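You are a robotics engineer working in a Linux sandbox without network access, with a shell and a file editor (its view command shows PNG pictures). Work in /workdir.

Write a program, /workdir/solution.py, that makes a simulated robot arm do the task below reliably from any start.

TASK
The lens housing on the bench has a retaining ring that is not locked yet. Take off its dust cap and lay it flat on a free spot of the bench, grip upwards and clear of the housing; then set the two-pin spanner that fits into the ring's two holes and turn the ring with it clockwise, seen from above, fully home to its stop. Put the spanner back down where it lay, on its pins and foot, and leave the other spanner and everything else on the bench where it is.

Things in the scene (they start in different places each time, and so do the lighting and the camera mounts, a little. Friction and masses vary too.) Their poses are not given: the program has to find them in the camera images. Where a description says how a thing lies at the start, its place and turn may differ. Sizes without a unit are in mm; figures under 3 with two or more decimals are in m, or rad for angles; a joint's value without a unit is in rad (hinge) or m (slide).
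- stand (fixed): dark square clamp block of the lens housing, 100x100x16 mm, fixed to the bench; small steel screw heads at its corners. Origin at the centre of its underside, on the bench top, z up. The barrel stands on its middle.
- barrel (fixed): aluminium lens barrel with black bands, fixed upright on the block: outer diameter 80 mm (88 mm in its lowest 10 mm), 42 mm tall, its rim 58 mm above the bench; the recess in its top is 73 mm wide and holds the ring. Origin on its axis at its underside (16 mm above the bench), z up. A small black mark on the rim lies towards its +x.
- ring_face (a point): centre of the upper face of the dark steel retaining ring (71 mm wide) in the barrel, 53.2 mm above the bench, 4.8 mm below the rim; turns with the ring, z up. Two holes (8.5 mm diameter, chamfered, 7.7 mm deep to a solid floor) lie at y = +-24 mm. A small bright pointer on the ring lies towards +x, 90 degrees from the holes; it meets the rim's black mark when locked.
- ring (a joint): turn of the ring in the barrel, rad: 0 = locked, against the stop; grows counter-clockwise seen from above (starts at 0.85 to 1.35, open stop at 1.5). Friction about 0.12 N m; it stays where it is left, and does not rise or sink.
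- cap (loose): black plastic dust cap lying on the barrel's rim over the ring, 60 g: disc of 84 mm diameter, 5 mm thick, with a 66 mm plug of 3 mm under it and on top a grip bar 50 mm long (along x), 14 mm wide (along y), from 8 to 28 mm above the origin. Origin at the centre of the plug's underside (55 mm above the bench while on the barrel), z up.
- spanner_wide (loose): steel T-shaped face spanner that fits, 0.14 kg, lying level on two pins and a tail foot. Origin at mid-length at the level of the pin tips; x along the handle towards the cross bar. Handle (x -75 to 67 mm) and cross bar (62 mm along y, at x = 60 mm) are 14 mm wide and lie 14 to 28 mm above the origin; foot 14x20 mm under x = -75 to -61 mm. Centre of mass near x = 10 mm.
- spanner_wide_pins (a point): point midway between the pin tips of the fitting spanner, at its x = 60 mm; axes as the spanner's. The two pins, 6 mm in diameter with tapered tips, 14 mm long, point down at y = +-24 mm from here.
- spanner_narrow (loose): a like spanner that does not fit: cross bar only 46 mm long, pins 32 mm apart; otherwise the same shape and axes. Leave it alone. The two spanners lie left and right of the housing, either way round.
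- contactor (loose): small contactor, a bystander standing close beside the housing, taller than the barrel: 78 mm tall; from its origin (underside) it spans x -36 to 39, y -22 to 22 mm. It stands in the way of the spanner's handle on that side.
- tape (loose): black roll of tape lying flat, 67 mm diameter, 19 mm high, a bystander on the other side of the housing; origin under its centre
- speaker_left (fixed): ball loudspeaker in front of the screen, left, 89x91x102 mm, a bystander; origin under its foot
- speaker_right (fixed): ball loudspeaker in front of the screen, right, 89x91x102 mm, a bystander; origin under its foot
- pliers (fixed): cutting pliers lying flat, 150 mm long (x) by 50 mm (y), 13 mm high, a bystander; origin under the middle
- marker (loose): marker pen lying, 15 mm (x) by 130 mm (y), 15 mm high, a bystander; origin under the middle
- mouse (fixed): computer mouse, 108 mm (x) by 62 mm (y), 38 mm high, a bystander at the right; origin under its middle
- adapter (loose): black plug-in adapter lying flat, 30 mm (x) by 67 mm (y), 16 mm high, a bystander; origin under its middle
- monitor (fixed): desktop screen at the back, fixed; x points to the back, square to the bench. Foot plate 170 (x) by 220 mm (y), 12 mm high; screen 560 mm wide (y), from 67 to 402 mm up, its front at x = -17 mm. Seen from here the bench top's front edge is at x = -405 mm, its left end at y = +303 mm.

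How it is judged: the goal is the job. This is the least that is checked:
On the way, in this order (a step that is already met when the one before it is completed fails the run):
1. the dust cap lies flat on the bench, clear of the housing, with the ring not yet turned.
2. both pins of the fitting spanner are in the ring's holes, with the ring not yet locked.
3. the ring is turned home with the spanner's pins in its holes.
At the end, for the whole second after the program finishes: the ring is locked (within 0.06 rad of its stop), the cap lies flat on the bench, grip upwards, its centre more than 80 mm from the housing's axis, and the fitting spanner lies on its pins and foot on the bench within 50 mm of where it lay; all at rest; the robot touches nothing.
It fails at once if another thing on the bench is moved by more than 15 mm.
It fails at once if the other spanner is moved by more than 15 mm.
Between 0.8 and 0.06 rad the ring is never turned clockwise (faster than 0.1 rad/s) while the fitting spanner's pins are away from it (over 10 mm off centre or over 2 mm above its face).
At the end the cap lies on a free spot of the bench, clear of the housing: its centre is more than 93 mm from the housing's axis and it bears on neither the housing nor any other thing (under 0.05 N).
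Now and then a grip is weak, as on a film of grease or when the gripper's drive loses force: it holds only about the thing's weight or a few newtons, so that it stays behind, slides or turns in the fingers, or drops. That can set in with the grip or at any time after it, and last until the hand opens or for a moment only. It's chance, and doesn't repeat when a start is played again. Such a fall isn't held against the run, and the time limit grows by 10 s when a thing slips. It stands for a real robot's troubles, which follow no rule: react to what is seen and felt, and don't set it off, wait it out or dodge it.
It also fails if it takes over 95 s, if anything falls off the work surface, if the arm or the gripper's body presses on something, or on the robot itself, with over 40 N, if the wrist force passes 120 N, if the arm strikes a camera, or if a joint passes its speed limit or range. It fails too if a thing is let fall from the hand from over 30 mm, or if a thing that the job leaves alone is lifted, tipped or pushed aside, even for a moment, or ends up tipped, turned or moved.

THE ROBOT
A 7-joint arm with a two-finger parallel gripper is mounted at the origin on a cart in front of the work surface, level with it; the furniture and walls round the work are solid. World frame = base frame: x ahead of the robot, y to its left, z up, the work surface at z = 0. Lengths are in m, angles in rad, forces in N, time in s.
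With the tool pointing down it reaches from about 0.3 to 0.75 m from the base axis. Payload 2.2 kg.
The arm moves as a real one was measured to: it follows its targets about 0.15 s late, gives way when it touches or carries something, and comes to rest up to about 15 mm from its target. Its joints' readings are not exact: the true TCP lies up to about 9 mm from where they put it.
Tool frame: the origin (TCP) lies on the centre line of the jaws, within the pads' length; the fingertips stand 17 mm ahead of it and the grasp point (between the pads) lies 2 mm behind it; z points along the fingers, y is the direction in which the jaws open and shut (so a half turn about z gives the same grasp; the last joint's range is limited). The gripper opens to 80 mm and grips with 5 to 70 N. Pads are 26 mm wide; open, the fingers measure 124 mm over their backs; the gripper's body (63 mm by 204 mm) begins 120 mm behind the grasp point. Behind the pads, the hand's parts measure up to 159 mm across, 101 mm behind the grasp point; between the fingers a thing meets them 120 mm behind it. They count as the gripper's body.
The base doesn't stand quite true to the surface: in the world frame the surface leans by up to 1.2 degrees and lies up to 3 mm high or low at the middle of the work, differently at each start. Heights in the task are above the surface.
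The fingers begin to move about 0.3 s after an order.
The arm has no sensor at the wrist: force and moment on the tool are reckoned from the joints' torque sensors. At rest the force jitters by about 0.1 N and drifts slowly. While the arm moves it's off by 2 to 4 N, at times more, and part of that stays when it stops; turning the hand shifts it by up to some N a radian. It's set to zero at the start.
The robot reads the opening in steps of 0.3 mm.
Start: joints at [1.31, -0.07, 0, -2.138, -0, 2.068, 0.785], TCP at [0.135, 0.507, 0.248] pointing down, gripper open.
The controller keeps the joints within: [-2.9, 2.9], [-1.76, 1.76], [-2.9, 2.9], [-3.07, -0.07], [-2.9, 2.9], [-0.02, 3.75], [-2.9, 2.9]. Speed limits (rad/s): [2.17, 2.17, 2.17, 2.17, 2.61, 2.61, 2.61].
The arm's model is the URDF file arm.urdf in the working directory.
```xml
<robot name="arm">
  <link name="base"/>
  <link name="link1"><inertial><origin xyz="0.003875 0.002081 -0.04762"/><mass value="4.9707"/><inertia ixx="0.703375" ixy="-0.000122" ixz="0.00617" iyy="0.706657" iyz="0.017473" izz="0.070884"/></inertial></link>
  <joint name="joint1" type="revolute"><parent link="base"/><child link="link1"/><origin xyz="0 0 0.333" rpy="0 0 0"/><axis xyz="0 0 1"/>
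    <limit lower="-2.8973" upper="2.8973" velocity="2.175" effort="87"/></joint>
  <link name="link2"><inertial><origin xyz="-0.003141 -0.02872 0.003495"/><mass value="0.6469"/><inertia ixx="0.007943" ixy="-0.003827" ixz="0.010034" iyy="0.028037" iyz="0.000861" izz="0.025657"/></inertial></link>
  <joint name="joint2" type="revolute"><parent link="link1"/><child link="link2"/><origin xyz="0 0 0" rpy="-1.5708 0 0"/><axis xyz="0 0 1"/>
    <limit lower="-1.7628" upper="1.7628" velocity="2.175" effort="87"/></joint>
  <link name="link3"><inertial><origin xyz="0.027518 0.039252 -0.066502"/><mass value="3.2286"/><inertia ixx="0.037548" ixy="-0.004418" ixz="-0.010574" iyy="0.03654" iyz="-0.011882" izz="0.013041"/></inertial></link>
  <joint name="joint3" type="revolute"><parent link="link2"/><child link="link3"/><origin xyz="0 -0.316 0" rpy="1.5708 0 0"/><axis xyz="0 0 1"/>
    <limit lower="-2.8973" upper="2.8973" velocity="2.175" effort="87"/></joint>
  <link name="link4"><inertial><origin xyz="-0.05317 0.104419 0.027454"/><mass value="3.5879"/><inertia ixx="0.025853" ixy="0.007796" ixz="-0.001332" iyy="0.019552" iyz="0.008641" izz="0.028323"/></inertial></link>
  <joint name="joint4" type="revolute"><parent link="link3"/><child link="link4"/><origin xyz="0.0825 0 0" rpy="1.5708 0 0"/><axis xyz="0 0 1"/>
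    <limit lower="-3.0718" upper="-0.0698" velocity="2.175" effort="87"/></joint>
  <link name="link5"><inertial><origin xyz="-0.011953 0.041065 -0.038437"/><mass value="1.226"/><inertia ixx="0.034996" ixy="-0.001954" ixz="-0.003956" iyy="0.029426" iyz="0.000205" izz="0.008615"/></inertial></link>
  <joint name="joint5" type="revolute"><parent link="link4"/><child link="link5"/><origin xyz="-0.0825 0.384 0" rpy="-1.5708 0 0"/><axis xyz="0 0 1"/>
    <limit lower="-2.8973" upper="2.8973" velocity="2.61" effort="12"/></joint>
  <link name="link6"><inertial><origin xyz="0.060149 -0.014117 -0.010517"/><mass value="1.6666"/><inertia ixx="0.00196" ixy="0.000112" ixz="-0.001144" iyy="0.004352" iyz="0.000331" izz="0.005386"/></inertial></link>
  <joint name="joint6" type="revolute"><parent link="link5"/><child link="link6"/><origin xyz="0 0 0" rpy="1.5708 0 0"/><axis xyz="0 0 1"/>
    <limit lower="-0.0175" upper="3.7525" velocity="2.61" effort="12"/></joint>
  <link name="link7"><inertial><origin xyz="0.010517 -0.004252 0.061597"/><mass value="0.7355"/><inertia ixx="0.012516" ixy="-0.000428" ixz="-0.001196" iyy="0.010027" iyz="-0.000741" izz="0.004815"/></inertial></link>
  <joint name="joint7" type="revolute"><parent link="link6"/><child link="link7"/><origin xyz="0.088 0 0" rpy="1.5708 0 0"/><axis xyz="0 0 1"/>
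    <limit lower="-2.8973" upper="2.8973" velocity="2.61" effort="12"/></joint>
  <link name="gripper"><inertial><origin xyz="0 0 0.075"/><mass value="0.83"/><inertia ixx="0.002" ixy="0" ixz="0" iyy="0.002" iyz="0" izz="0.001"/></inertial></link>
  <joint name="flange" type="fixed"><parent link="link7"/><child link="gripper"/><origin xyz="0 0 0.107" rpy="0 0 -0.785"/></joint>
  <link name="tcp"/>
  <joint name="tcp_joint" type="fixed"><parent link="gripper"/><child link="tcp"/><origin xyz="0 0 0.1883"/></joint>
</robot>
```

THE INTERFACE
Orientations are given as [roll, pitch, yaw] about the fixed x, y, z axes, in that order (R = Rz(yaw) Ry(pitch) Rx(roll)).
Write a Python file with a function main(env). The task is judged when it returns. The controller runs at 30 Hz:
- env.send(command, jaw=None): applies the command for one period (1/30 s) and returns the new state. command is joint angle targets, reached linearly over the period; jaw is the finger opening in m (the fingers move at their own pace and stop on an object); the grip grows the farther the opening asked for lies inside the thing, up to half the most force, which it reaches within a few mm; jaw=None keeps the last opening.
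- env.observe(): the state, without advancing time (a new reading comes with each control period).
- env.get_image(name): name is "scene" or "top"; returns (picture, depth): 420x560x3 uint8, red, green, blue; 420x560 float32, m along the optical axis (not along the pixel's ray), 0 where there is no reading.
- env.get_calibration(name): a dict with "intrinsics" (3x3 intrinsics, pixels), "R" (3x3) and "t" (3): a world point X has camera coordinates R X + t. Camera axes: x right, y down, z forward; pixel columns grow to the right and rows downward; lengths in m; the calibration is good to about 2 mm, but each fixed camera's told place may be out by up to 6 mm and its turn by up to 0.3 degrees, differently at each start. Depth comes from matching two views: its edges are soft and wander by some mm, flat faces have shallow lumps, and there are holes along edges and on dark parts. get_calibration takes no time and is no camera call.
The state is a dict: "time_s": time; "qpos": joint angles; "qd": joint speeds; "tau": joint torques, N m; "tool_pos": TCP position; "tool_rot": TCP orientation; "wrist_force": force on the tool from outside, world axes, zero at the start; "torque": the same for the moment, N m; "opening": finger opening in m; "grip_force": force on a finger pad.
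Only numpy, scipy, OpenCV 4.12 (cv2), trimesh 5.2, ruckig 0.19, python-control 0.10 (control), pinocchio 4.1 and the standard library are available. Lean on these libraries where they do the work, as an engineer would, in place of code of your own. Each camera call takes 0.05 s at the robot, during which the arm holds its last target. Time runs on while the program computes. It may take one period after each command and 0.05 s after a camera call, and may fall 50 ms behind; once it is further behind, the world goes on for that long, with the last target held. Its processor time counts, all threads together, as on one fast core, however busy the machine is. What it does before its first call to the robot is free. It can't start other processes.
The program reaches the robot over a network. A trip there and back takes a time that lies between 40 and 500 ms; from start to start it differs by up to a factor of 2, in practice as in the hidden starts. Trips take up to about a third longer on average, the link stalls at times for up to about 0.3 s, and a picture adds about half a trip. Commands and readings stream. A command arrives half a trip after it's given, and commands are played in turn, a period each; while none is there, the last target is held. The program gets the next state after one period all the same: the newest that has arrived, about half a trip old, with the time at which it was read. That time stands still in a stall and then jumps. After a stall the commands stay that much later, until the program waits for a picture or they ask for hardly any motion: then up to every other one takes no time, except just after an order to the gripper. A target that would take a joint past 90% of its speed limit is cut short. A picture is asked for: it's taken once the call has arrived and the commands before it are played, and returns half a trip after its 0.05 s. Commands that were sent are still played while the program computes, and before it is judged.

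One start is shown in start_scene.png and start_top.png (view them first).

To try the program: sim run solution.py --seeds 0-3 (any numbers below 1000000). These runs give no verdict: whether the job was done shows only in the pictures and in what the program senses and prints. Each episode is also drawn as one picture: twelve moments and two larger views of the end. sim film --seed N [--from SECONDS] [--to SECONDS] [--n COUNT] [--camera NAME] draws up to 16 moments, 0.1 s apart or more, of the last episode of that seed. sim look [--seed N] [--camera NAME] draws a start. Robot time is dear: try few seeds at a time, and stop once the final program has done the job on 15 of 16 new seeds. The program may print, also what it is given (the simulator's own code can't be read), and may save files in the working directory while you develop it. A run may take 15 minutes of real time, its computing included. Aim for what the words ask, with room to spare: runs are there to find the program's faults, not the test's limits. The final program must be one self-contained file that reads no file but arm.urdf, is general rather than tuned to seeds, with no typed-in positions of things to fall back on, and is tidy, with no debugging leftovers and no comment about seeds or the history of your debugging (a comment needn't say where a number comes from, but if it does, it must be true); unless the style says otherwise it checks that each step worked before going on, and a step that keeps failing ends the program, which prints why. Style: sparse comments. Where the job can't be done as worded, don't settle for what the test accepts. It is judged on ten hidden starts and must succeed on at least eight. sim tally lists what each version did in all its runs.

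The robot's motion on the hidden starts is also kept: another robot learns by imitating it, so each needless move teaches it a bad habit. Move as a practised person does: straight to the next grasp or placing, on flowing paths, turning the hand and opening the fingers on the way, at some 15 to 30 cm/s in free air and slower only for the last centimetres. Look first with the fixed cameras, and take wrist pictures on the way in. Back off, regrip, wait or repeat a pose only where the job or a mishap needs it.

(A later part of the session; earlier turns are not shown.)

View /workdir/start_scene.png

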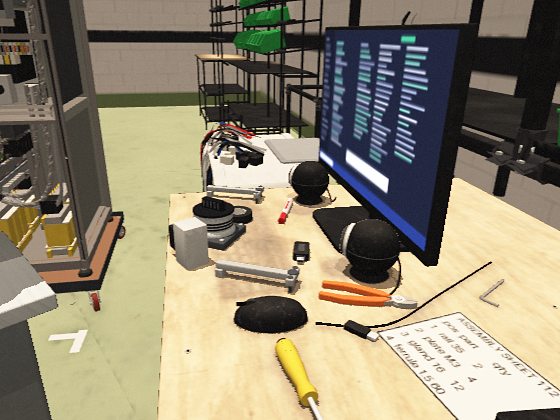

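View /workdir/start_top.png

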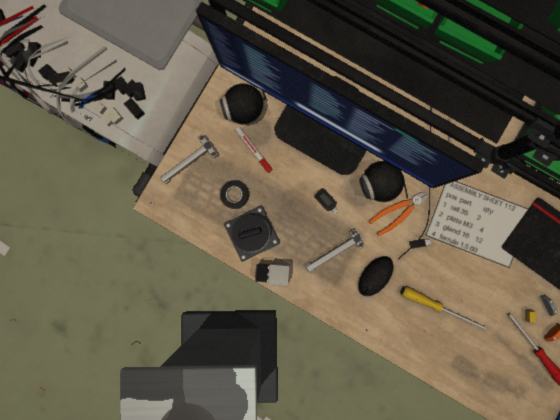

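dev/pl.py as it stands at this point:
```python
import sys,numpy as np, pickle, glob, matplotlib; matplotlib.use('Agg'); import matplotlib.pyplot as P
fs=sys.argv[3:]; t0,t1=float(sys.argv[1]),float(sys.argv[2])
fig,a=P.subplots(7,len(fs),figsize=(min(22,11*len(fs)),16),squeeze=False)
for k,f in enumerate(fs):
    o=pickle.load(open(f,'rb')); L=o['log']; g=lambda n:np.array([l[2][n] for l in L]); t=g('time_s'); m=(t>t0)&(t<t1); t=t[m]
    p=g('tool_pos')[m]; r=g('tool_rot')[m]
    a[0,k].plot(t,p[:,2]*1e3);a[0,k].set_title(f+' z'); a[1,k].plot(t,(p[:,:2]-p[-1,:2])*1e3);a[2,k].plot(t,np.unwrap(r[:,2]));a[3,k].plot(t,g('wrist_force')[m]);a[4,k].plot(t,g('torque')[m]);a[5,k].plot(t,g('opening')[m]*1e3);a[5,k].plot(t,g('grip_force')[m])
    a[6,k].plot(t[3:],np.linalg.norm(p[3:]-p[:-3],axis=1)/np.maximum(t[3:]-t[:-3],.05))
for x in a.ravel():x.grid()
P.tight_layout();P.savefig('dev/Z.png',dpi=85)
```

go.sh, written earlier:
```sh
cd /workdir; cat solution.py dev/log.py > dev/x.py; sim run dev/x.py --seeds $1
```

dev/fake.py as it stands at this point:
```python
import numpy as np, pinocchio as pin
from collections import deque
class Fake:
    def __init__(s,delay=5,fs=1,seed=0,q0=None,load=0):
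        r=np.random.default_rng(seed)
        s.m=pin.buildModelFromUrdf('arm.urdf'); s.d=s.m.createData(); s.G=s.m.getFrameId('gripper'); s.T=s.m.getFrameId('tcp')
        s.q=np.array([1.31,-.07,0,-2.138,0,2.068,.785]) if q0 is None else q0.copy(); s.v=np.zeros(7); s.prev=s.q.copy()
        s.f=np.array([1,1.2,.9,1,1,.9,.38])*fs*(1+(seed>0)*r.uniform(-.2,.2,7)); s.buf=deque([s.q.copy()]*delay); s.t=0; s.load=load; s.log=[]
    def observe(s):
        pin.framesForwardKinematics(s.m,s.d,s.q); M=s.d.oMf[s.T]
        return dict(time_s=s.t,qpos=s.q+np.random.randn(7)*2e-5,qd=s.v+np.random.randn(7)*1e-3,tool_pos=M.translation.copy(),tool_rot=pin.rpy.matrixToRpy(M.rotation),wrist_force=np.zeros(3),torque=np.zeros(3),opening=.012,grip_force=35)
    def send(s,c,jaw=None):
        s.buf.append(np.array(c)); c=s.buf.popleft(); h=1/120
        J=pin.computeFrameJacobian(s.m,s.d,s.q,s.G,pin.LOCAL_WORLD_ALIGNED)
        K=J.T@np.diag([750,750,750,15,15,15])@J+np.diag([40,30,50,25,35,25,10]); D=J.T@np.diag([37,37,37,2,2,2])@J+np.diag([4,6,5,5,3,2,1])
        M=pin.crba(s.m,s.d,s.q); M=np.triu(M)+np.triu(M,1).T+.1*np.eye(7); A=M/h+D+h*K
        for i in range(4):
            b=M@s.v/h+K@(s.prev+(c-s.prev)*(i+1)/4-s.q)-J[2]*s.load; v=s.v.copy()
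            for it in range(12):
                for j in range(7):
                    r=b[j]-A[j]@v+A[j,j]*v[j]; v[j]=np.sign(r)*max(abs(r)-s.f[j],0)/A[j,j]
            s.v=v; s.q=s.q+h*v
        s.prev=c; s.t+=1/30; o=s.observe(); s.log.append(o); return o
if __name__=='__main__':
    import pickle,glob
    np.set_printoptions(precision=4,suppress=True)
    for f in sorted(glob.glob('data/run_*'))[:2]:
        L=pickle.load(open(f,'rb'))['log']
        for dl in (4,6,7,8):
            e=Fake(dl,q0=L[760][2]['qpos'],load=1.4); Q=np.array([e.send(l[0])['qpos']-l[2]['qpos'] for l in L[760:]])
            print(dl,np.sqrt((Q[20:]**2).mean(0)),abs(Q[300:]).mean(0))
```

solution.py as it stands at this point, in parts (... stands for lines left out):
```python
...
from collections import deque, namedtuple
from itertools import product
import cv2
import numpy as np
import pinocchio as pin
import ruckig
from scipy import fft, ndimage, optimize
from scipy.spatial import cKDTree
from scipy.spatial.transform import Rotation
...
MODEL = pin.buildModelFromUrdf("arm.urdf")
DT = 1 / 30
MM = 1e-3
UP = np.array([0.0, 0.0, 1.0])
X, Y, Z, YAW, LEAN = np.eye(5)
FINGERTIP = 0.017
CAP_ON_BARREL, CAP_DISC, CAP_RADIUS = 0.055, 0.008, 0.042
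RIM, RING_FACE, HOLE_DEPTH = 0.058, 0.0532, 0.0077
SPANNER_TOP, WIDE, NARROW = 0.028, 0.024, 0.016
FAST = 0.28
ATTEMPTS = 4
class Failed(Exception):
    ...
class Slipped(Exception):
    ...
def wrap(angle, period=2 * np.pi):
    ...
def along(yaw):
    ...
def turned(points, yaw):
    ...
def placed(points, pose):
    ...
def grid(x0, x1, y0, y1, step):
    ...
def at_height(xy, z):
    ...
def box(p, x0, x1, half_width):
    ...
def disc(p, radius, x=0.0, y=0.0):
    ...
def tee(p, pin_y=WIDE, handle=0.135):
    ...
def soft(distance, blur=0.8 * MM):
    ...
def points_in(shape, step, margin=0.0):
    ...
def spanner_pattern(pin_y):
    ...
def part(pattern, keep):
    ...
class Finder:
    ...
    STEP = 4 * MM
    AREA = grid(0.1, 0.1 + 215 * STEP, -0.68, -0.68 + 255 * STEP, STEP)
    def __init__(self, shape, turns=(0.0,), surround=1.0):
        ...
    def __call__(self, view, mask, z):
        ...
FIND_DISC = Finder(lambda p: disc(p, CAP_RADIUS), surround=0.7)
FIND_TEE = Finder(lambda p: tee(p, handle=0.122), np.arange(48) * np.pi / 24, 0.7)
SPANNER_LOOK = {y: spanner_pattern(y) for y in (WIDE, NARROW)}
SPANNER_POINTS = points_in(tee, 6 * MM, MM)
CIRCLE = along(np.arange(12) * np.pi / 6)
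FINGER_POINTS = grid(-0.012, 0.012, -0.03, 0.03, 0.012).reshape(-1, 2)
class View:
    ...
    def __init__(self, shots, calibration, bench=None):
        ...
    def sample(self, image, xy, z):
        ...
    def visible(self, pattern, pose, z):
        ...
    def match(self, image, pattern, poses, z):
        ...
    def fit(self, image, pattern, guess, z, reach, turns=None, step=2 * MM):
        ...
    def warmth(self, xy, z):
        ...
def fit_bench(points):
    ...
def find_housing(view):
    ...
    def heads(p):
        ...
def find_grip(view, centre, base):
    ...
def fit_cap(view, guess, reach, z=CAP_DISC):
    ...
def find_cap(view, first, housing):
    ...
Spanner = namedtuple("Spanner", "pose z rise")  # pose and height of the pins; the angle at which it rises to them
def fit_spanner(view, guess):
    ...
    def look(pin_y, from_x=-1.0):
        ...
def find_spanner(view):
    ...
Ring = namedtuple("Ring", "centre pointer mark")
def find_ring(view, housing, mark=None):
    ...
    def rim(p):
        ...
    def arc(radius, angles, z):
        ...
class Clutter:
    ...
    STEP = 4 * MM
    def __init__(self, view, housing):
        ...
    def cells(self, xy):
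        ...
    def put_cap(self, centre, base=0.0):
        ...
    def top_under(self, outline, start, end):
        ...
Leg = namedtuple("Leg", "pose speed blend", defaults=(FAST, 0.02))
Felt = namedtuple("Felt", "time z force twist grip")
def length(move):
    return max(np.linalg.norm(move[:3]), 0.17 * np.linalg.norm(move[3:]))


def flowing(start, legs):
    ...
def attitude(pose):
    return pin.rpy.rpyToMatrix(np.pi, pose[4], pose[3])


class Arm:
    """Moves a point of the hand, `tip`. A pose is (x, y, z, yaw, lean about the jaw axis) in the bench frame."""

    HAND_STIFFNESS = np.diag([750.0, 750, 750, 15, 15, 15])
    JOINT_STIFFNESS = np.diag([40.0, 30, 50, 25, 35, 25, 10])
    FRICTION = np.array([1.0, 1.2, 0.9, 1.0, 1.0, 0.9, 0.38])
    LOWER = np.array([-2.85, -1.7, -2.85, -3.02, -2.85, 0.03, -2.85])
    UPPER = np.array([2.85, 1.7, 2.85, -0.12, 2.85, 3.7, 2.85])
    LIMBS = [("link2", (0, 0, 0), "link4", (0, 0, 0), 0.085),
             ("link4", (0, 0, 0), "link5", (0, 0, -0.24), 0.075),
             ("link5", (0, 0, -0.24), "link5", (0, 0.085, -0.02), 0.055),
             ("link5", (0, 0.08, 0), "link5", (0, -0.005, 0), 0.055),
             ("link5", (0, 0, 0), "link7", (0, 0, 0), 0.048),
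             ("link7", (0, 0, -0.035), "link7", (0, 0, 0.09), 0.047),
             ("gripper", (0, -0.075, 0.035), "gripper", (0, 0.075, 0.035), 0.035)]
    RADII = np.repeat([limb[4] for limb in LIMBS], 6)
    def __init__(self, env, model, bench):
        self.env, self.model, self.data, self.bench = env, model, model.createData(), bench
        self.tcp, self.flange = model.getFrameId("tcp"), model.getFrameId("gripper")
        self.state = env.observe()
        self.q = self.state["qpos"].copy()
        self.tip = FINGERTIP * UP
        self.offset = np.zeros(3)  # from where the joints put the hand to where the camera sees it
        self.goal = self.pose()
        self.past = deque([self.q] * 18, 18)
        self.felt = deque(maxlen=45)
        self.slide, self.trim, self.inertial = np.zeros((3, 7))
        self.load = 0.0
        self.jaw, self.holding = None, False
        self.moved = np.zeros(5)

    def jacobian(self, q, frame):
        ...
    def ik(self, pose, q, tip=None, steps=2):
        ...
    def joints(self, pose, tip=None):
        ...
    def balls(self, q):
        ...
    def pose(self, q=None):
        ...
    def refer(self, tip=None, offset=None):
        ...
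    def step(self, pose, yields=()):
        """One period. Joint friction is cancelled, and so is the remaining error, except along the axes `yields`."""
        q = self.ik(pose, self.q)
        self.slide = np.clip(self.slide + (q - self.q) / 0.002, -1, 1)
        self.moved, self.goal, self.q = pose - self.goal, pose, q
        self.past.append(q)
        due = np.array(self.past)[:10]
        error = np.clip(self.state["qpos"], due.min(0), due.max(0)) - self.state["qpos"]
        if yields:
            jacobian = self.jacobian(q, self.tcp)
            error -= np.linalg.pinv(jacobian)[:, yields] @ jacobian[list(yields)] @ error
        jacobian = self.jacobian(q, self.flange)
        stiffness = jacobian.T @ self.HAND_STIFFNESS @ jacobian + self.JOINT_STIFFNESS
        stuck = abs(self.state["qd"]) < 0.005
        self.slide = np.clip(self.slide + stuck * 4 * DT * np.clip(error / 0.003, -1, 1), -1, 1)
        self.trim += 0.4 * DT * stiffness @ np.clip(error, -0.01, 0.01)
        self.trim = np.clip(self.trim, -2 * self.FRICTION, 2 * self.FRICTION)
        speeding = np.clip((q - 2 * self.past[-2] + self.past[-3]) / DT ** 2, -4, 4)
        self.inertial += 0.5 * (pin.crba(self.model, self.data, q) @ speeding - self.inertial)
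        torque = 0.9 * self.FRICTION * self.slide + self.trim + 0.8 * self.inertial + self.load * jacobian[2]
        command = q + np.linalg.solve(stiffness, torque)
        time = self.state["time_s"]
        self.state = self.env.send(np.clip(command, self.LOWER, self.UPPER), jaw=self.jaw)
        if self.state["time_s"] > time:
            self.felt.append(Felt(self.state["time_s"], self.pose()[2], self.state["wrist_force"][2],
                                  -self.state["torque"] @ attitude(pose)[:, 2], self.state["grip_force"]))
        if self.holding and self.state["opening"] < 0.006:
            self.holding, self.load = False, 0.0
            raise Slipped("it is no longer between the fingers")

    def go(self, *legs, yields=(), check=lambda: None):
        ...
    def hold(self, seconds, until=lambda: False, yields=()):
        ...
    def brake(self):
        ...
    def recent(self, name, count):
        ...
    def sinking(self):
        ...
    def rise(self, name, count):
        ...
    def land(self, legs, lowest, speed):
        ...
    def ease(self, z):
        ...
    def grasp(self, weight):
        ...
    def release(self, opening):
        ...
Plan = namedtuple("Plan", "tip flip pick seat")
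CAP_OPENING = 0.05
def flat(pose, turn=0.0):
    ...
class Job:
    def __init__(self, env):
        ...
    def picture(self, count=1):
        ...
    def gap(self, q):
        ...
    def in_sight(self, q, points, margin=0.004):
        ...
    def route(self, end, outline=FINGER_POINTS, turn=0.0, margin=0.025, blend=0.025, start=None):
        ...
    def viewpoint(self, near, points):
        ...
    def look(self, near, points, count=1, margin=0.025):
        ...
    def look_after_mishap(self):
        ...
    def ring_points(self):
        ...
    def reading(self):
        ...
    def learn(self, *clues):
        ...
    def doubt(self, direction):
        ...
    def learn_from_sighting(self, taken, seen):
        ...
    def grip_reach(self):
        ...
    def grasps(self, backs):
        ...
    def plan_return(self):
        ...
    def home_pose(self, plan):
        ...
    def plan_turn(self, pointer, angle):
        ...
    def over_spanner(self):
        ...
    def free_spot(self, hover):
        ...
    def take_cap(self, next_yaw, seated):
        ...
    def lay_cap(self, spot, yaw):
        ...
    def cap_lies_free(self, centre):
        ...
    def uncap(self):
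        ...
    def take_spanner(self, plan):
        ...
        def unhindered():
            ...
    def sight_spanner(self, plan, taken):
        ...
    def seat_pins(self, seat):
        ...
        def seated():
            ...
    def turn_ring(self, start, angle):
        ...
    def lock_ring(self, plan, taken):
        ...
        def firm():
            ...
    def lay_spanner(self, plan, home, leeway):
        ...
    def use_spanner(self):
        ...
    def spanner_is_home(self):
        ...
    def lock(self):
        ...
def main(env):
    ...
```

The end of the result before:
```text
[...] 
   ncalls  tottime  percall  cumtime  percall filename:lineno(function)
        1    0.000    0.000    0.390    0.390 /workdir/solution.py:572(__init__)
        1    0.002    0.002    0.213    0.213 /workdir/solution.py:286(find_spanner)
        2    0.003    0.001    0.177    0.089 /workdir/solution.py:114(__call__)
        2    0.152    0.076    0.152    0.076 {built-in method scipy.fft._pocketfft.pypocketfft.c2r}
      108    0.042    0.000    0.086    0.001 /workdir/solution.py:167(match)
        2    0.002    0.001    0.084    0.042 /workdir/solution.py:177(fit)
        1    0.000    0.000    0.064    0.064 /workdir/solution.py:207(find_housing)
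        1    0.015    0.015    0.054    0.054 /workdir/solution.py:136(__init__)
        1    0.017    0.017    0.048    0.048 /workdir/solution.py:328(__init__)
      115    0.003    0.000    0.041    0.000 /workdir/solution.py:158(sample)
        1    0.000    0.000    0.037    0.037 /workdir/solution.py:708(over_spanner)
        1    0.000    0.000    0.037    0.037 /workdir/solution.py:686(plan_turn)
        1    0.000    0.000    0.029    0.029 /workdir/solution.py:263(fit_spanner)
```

```bash
cd /workdir; mv data/run_* old/; sh dev/go.sh 0,4,5,6
```

```text
seed 0: ran (30.52 s, 1.2 s of it while the program computed)
  peaks (forces smoothed over 0.04 s; joint_speed as a share of its limit): {'wrist_N': 15.02, 'joint_speed': 0.62}
  printed:
    cand 0.8661236 Spanner(pose=array([ 0.51, -0.4 ,  5.47]), z=0.0, rise=0.0) 0.9031573534011841 True
    cap down at -0.8 mm
    cap [9.97 2.04] 0.9718888401985168
    free 0.06324555320336758 [5.06 8.03 9.01] 0.78055185
    offset [3.37 5.16 0.32]
    the cap lies on the bench
    ring Ring(centre=array([ 0.54, -0.08]), pointer=np.float64(1.08), mark=np.float64(-0.050000000000000266)) 1.1300000000000003
    plan Plan(tip=array([ 0.08, -0.  ,  0.04]), flip=0, pick=array([ 0.51, -0.4 ,  0.  , -0.81, -0.1 ]), seat=array([ 0.54, -0.08,  0.05,  1.08, -0.1 ]))
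    picked [ 0.37  2.22 -1.54  2.61  2.28] 0.026836713149266004
    sight 1234 1.0 [0.9 3.7 0. ] 0.7822451591491699 [ 0.21  0.73 -1.98 -1.83  1.24] [-1.02  1.89]
    contact [ -0.3   -0.28 -11.96  -1.03  -0.62]
    stop 1.2216576218786388 1.1789121783612477 1.1300000000000003 0.3781247921771167 [    0.12     0.04    -0.59 -1221.66     0.48]
    down [-1.72  2.23 -0.12 -3.42  2.18]
    home [  3.36  -0.01 -18.54] (0.0, 0.0) 0.8763333559036255
    left 0.012407346410206799
    the ring is locked and the spanner is back
    data/run_217173833.pkl
seed 4: ran (30.82 s, 0.89 s of it while the program computed)
  peaks (forces smoothed over 0.04 s; joint_speed as a share of its limit): {'wrist_N': 16.55, 'joint_speed': 0.73}
  printed:
    cand 0.83435243 Spanner(pose=array([ 0.6 , -0.04,  5.16]), z=0.0, rise=0.0) 0.9032129645347595 True
    cap down at 0.0 mm
    cap [-6.01  3.88] 0.911139965057373
    free 0.059059292240933606 [ 9.15 10.62 11.93] 0.666087
    offset [ -3.58   5.65 -11.72]
    the cap lies on the bench
    ring Ring(centre=array([ 0.5 , -0.17]), pointer=np.float64(1.36), mark=np.float64(0.05999999999999961)) 1.3000000000000005
    plan Plan(tip=array([ 0.06, -0.  ,  0.03]), flip=0, pick=array([ 0.6 , -0.04,  0.  , -1.12,  0.12]), seat=array([ 0.5 , -0.17,  0.05,  1.36,  0.12]))
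    picked [-1.78  0.26  0.74 -3.37 -0.78] 0.02682610813375892
    sight 580 0.0 [-2.21  7.4   0.  ] 0.8533549308776855 [  0.78   1.7   -0.35 -12.93  -0.71] [-10.45  -7.9 ]
    contact [ 0.47  0.81 -4.04  2.69 -2.44]
    found 0.0 [ 0.34  0.2  -6.89  2.13 -1.38]
    stop 1.4401794447915774 1.4096468300961416 1.3000000000000005 0.3170734997332936 [   -0.75    -1.6      1.69 -1440.18     0.2 ]
    down [-2.11 -2.35 -0.22 -2.22  0.54]
    home [ -4.81  -3.83 -10.05] (0.0, 0.0) 0.8328520059585571
    left -0.019999999999999574
    the ring is locked and the spanner is back
    data/run_217175329.pkl
seed 5: ran (30.17 s, 1.34 s of it while the program computed)
  peaks (forces smoothed over 0.04 s; joint_speed as a share of its limit): {'wrist_N': 12.77, 'joint_speed': 0.63}
  printed:
    cand 0.8789975 Spanner(pose=array([ 0.53, -0.04,  4.72]), z=0.0, rise=0.0) 0.9080761671066284 True
    cap down at 0.2 mm
    cap [-1.08  2.5 ] 0.9693727493286133
    free 0.068 [6.46 7.55 9.5 ] 0.85265493
    offset [-1.41  2.66 -1.67]
    the cap lies on the bench
    ring Ring(centre=array([ 0.5 , -0.15]), pointer=np.float64(5.877592653589794), mark=np.float64(4.797592653589794)) 1.08
    plan Plan(tip=array([-0.06, -0.  ,  0.03]), flip=3.141592653589793, pick=array([ 0.53, -0.04,  0.  ,  1.58, -0.12]), seat=array([ 0.5 , -0.15,  0.05, -0.41, -0.12]))
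    picked [ 1.7   0.99 -1.41  1.09 -0.17] 0.026835086596334483
    sight 438 0.0 [-4.34  3.79  0.  ] 0.9086439609527588 [-1.78  2.93 -1.98  7.58  6.95] [-15.08  -8.78]
    contact [-1.3   2.22 -2.83  1.8   6.3 ]
    found 0.36666666666666664 [-0.87  1.98 -5.1   1.99  4.03]
    stop 1.1653431525370512 1.1408238198389444 1.08 0.34949366014780603 [    1.92    -1.03    -1.54 -1165.34    -0.52]
    down [-2.99 -1.55 -0.03 -2.21  0.86]
    home [ 0.21 -1.05 -6.2 ] (0.0, 0.0) 0.8162420988082886
    left -0.008000000000000895
    the ring is locked and the spanner is back
    data/run_217171817.pkl
seed 6: ran (54.73 s, 0.56 s of it while the program computed)
  peaks (forces smoothed over 0.04 s; joint_speed as a share of its limit): {'wrist_N': 15.77, 'joint_speed': 0.86}
  printed:
    cand 0.85479146 Spanner(pose=array([ 0.63, -0.03,  5.27]), z=0.0, rise=0.0) 0.8919329643249512 True
    cap down at 0.1 mm
    cap [-1.53 -0.88] 0.9616329073905945
    free 0.07155417527999328 [ 6.36  8.51 10.2 ] 0.80377984
    offset [-1.02 -1.1   3.79]
    the cap lies on the bench
    ring Ring(centre=array([ 0.49, -0.2 ]), pointer=np.float64(4.677592653589793), mark=np.float64(3.7075926535897925)) 0.9700000000000002
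    plan Plan(tip=array([ 0.06, -0.  ,  0.03]), flip=0, pick=array([ 0.63, -0.03,  0.  , -1.02,  0.12]), seat=array([ 0.49, -0.2 ,  0.05,  1.54,  0.12]))
    picked [-0.49  0.41  0.53 -1.84 -2.85] 0.026839320577803957
    sight 611 0.0 [ 0.16 10.24  0.  ] 0.9075206518173218 [  1.14   2.38   0.61 -11.23   0.92] [-9.15 -6.56]
    contact [ 0.78  0.91 -4.04  5.34 -1.44]
    found 0.0 [-0.97  1.1  -8.38  4.3  -1.19]
    stop 0.8700279103505066 0.7695741276510795 0.9700000000000002 0.5205928654195983 [   0.4    -2.17   -0.47 -870.03    1.92]
    down [-1.89 -3.14 -0.2  -1.42 -1.65]
    home [-3.45  3.09 31.27] (np.float64(-0.010616352929208785), np.float64(-0.1915100250041498)) 0.6075568199157715
    left 0.17000000000000082
    plan Plan(tip=array([ 0.07, -0.  ,  0.03]), flip=0, pick=array([ 0.62, -0.03, -0.01, -0.99,  0.19]), seat=None)
    picked [-0.52 -0.05  0.57 -0.1  -1.57] 0.03596328787214205
    down [ 1.41 -1.59  1.62  0.9  -1.07]
    home [ 0.71 -4.68  0.4 ] (0.0, 0.0) 0.6872830986976624
    left 0.17000000000000082
    plan Plan(tip=array([ 0.06, -0.  ,  0.04]), flip=0, pick=array([ 0.63, -0.04,  0.  , -1.02, -0.1 ]), seat=array([ 0.49, -0.2 ,  0.05,  0.74, -0.1 ]))
    picked [-1.3   1.32 -0.03  1.49  1.43] 0.02594843007557443
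    sight 1043 1.0 [3.3  0.76 0.  ] 0.8308833837509155 [ 1.73  3.25 -0.27  3.8   0.03] [-3.33 -0.62]
    contact [ 1.04  1.56 -4.46  1.97 -0.57]
    found 0.0 [ 0.91  0.89 -7.34  2.15 -2.06]
    stop 0.29762969270538786 0.26138315513026145 0.17000000000000082 0.3193110652798266 [  -0.39   -2.57    1.24 -297.63    1.19]
    down [-2.3  -1.54 -0.16 -2.12  1.63]
    home [-2.15 -0.74 -0.28] (0.0, 0.0) 0.6583526134490967
    left 0.002000000000000668
    the ring is locked and the spanner is back
    data/run_217211958.pkl
seed 0 drawn, picture: /workdir/pics/film_16_0.png
seed 4 drawn, picture: /workdir/pics/film_16_4.png
seed 5 drawn, picture: /workdir/pics/film_16_5.png
seed 6 drawn, picture: /workdir/pics/film_16_6.png
4 run
```

```bash
cd /workdir; python dev/pl.py 16 30 data/run_217211958.pkl data/run_217175329.pkl data/run_217171817.pkl
cat > dev/im.py <<'E'
import sys,pickle,numpy as np,cv2
R=[]
for f in sys.argv[1:]:
    o=pickle.load(open(f,'rb')); r=[cv2.resize(i[2][120:310,130:390,::-1],None,fx=2,fy=2,interpolation=cv2.INTER_CUBIC) for i in o['img'][2:]]
    r+=[r[0]*0]*(-len(r)%4)
    R+=[np.hstack(r[k:k+4]) for k in range(0,len(r),4)]
cv2.imwrite('dev/T.png',np.vstack(R))
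E
python dev/im.py data/run_217211958.pkl data/run_217175329.pkl data/run_217171817.pkl
```

View /workdir/dev/Z.png

View /workdir/dev/T.png

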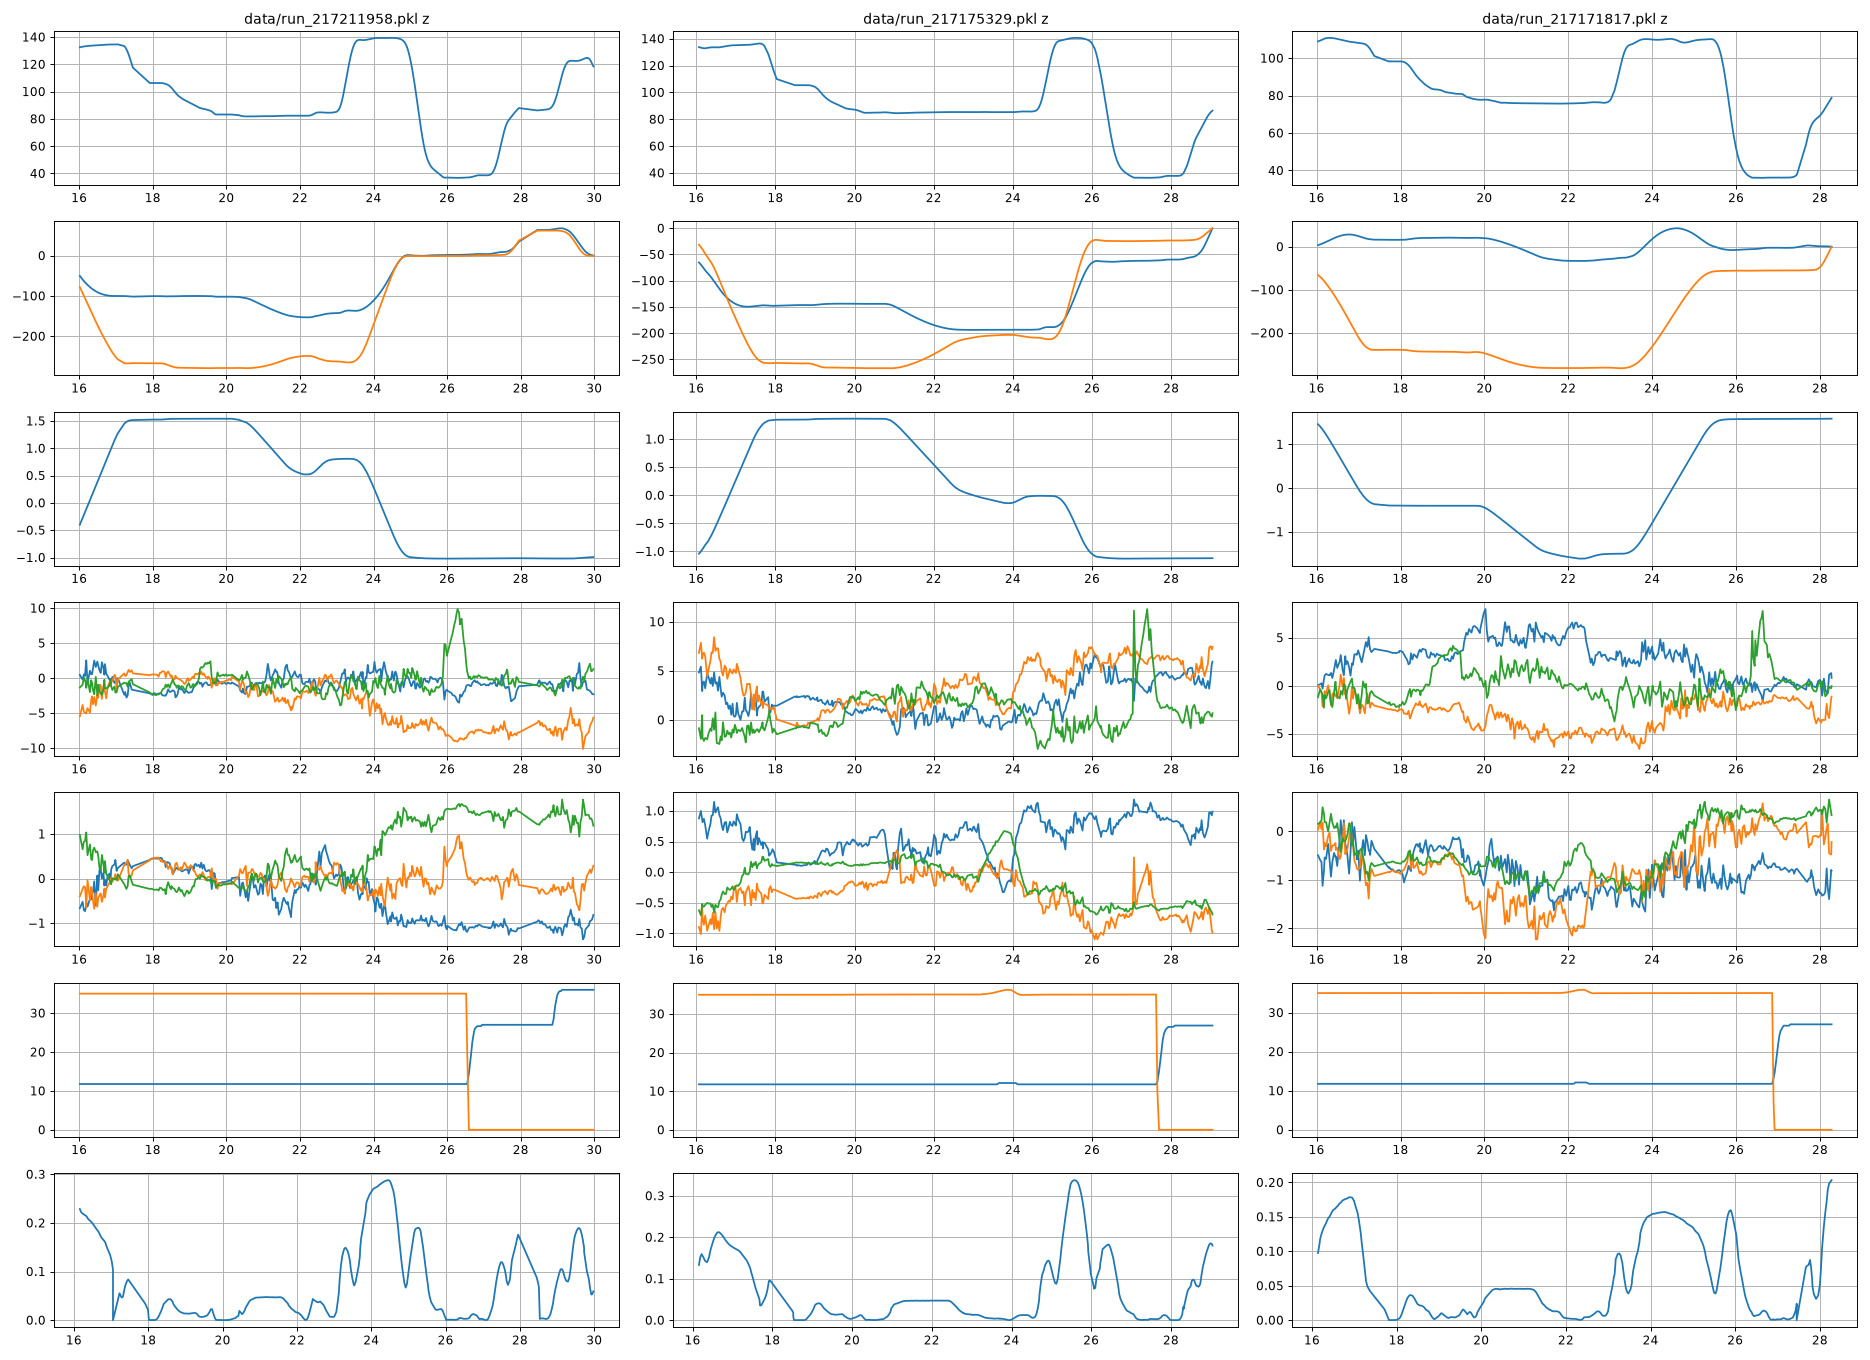

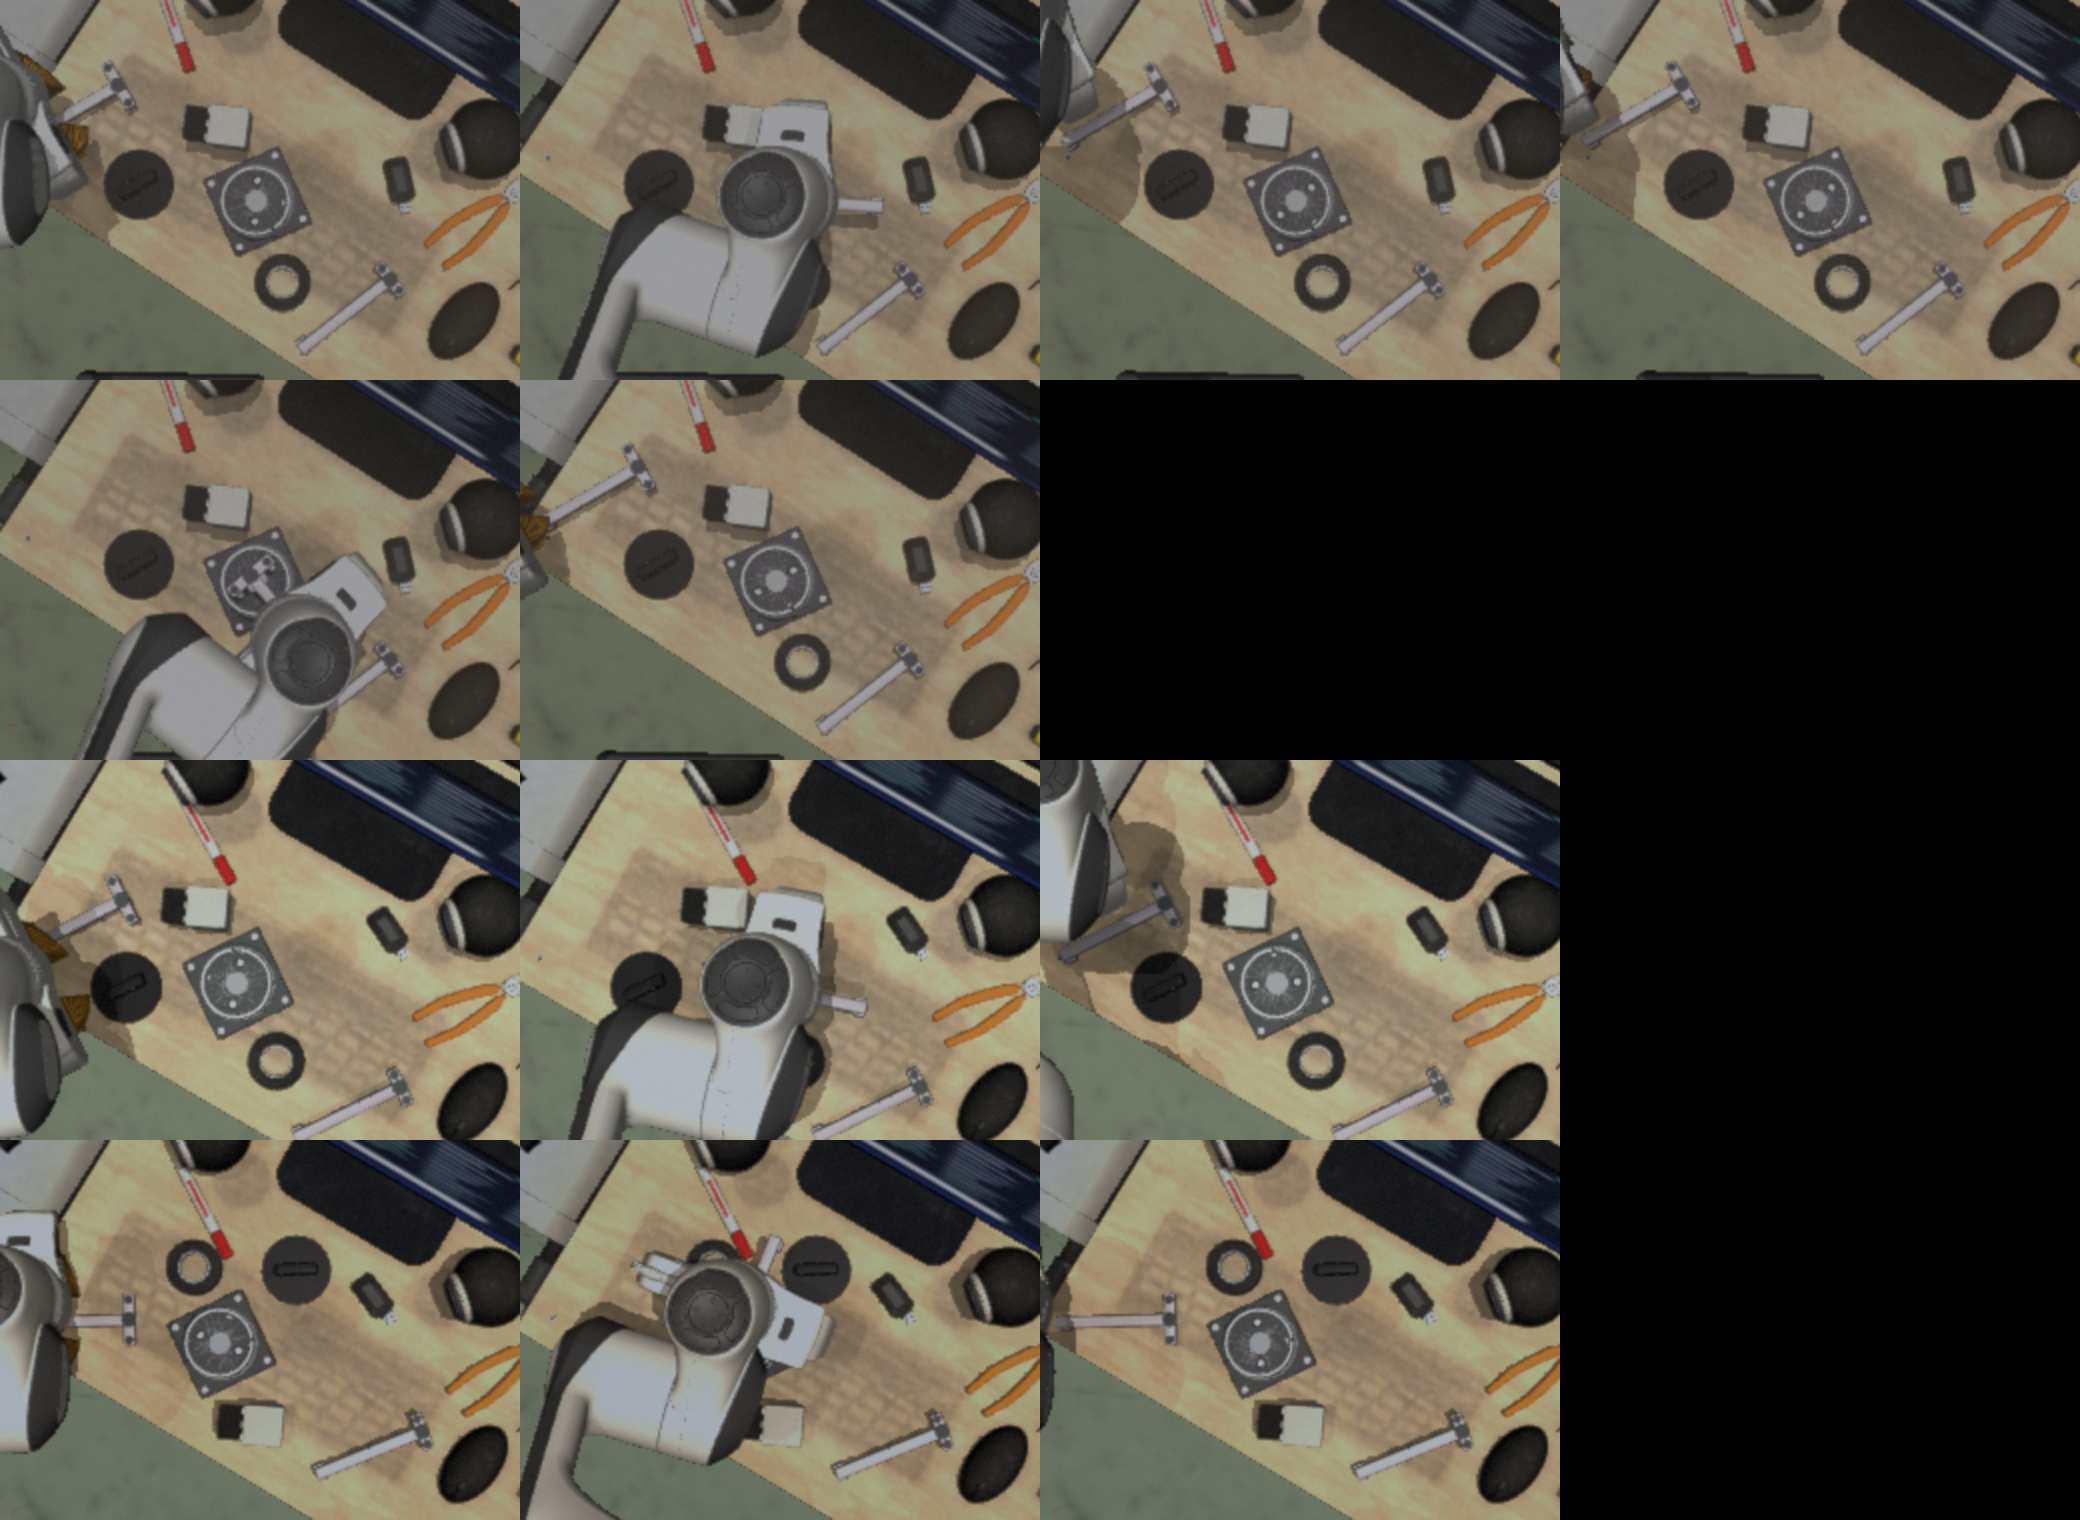

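```bash
cd /workdir; cat > dev/edlib.py <<'E'
s=open('solution.py').read()
def between(a,b,new):
    global s
    i=s.index(a); j=s.index(b,i) if b else len(s); s=s[:i]+new+s[j:]
def rep(a,b):
    global s
    assert s.count(a)==1,(s.count(a),a); s=s.replace(a,b)
def save(): open('solution.py','w').write(s)
E
cat > dev/ed.py <<'E'
exec(open('dev/edlib.py').read())
rep("""    FRICTION = np""","""    HAND_DAMPING = np.diag([37.0, 37, 37, 2, 2, 2])
    JOINT_DAMPING = np.diag([4.0, 6, 5, 5, 3, 2, 1])
    FRICTION = np""")
between("        speeding = np.clip","        command = q +","""        damping = jacobian.T @ self.HAND_DAMPING @ jacobian + self.JOINT_DAMPING
        speed = np.clip((q - self.past[-2]) / DT, -2, 2)
        speeding = np.clip((q - 2 * self.past[-2] + self.past[-3]) / DT ** 2, -4, 4)
        dynamic = IN * pin.crba(self.model, self.data, q) @ speeding + DA * damping @ speed
        self.dynamic += 0.5 * (dynamic - self.dynamic)
        torque = FF * self.FRICTION * self.slide + self.trim + self.dynamic + self.load * jacobian[2]
""")
rep("self.trim, self.inertial","self.trim, self.dynamic")
rep("np.array(self.past)[:10]","np.array(self.past)[W0:W1]")
rep("self.trim += 0.4 *","self.trim += KI *")
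rep("0.17 * np.linalg","0.2 * np.linalg")
save()
E
python dev/ed.py
sed -i 's/-J\[2\]\*s.load;/-J[2]*s.load+s.bias*np.sin(3*s.q[0]+s.ph);/; s/s.load=load;/s.load=load; s.bias=r.uniform(-1,1,7)*[.3,1,.3,.6,.1,.1,.03]*(seed>0); s.ph=r.uniform(0,6,7);/' dev/fake.py
cat > dev/tune.py <<'E'
import sys; sys.path[:0]=['.','dev']
from fake import Fake
import solution as S
from solution import *
np.set_printoptions(precision=1,suppress=True,linewidth=160)
def trial(p):
    for k,v in p.items(): setattr(S,k,v)
    out=[]
    for seed,delay in ((1,6),(2,8),(3,11),(4,9)):
        r=np.random.default_rng(seed)
        e=Fake(delay,seed=seed); a=Arm(e,MODEL,pin.SE3.Identity())
        def err():
            d=a.pose()-a.goal
            return [np.hypot(*d[:2])*1e3,d[2]*1e3,abs(d[3])*1e3]
        for k in range(5):
            p=np.array([.45,-.3,.1,-1,0])+r.uniform(-1,1,5)*[.1,.1,0,.5,0] if k%2 else np.array([.48,-.12,.1,0,0])+r.uniform(-1,1,5)*[.05,.06,0,2,0]
            a.go(Leg(a.goal+.03*Z),Leg(p),Leg(p-.04*Z)); a.hold(.4); e1=err()
            p=a.goal+r.uniform(-1,1,5)*[.003,.003,0,0,0]-.005*Z; a.go(Leg(p,.05),Leg(p-.008*Z,.016,.003)); a.hold(.3);  out.append(e1+err())
    return np.sqrt(np.mean(np.square(out),0))
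from multiprocessing import Pool
base=dict(FF=.9,IN=.8,DA=.8,W0=2,W1=12,KI=.4)
Ps=[base,{**base,'DA':0,'W0':0,'W1':10}]+[{**base,k:v} for k,vs in dict(FF=[.8,1],IN=[.6,1.1],DA=[.4,.6,1],W0=[0,4],W1=[10,14],KI=[.25,.7]).items() for v in vs]
with Pool(4) as pool:
    for p,r in zip(Ps,pool.map(trial,Ps)): print({k:v for k,v in p.items() if base[k]!=v},r)
E
OMP_NUM_THREADS=1 python dev/tune.py
cat > dev/t6.py <<'E'
import sys; sys.path[:0]=['.','dev']
from solution import *
from fake import Fake
import pickle
np.set_printoptions(precision=3,suppress=True,linewidth=150)
o=pickle.load(open('data/run_217171817.pkl','rb')); e=Fake(); it=iter(o['img']); e.get_image=lambda n:next(it)[2:]; e.get_calibration=lambda n:o['cal']['top']
j=Job(e); c=j.clutter
print(c.xy[(c.to_high==0)&(disc(c.xy,.16,*j.housing)>0)&(c.xy[...,1]>-.16)]-j.housing)
for cost,p in j.grasps((0,)):
    for y in (2.73,2.0,1.5): q=j.arm.joints(np.r_[j.housing,.06,y,0],p.tip); print(p.flip,y,q,j.gap(q))
E
python dev/t6.py
```

```text
{} [ 1.2  2.3 11.2  0.8  1.   2.3]
{'DA': 0, 'W0': 0, 'W1': 10} [1.1 0.8 3.7 0.9 1.2 2. ]
{'FF': 0.8} [ 1.2  2.  10.1  1.   1.2  2.5]
{'FF': 1} [ 1.3  2.6 12.1  0.8  0.8  3. ]
{'IN': 0.6} [ 1.5  3.  11.   0.8  1.2  2.2]
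{'IN': 1.1} [ 1.   1.4 11.   0.8  0.8  2. ]
{'DA': 0.4} [0.9 0.9 2.2 0.7 0.9 1.6]
{'DA': 0.6} [1.  1.4 4.8 0.7 0.9 2. ]
{'DA': 1} [ 1.4  3.4 15.7  1.   1.1  2.5]
{'W0': 0} [ 1.2  2.3 11.2  0.8  1.   2.3]
{'W0': 4} [ 1.2  2.4 11.4  0.7  0.9  2.1]
{'W1': 10} [ 1.5  2.3 10.4  0.9  1.1  2.4]
{'W1': 14} [ 1.2  2.4 11.3  0.8  0.9  2.3]
{'KI': 0.25} [ 1.2  2.4 11.1  0.8  0.9  2.1]
{'KI': 0.7} [ 1.3  2.3 11.5  0.9  1.3  3.5]
cand 0.8789975 Spanner(pose=array([ 0.534, -0.039,  4.724]), z=0.0, rise=0.0) 0.9080761671066284 True
[[-0.112 -0.013]
 [-0.108 -0.013]
 [-0.108 -0.009]
 [-0.108 -0.005]
 [-0.108 -0.001]
 [-0.108  0.003]
 [-0.104 -0.013]
 [-0.104 -0.009]
 [-0.104 -0.005]
 [-0.104 -0.001]
 [-0.104  0.003]
 [-0.1   -0.013]
 [-0.1   -0.009]
 [-0.1   -0.005]
 [-0.1   -0.001]
 [-0.1    0.003]
 [-0.096 -0.013]
 [-0.096 -0.009]
 [-0.096 -0.005]
 [-0.096 -0.001]
 [-0.096  0.003]
 [-0.092 -0.013]
 [-0.092 -0.009]
 [-0.092 -0.005]
 [-0.092 -0.001]
 [-0.092  0.003]
 [-0.088 -0.013]
 [-0.088 -0.009]
 [-0.088 -0.005]
 [-0.088 -0.001]
 [-0.088  0.003]
 [-0.084 -0.013]
 [-0.084 -0.009]
 [-0.084 -0.005]
 [-0.084 -0.001]
 [-0.084  0.003]
 [-0.08  -0.013]
 [-0.08  -0.009]
 [-0.08  -0.005]
 [-0.08  -0.001]
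 [-0.08   0.003]
 [-0.076 -0.013]
 [-0.076 -0.009]
 [-0.076 -0.005]]
0 2.73 [-0.304  0.302  0.    -2.083  0.021  2.381 -2.264] inf
0 2.0 [-0.369  0.259 -0.    -2.15   0.021  2.404 -1.6  ] inf
0 1.5 [-0.396  0.199 -0.    -2.239  0.022  2.433 -1.128] inf
3.141592653589793 2.73 [-0.277  0.013  0.    -2.492  0.025  2.502 -2.242] inf
3.141592653589793 2.0 [-0.202  0.066  0.    -2.422  0.025  2.485 -1.437] inf
3.141592653589793 1.5 [-0.182  0.132  0.    -2.33   0.024  2.46  -0.916] inf
```

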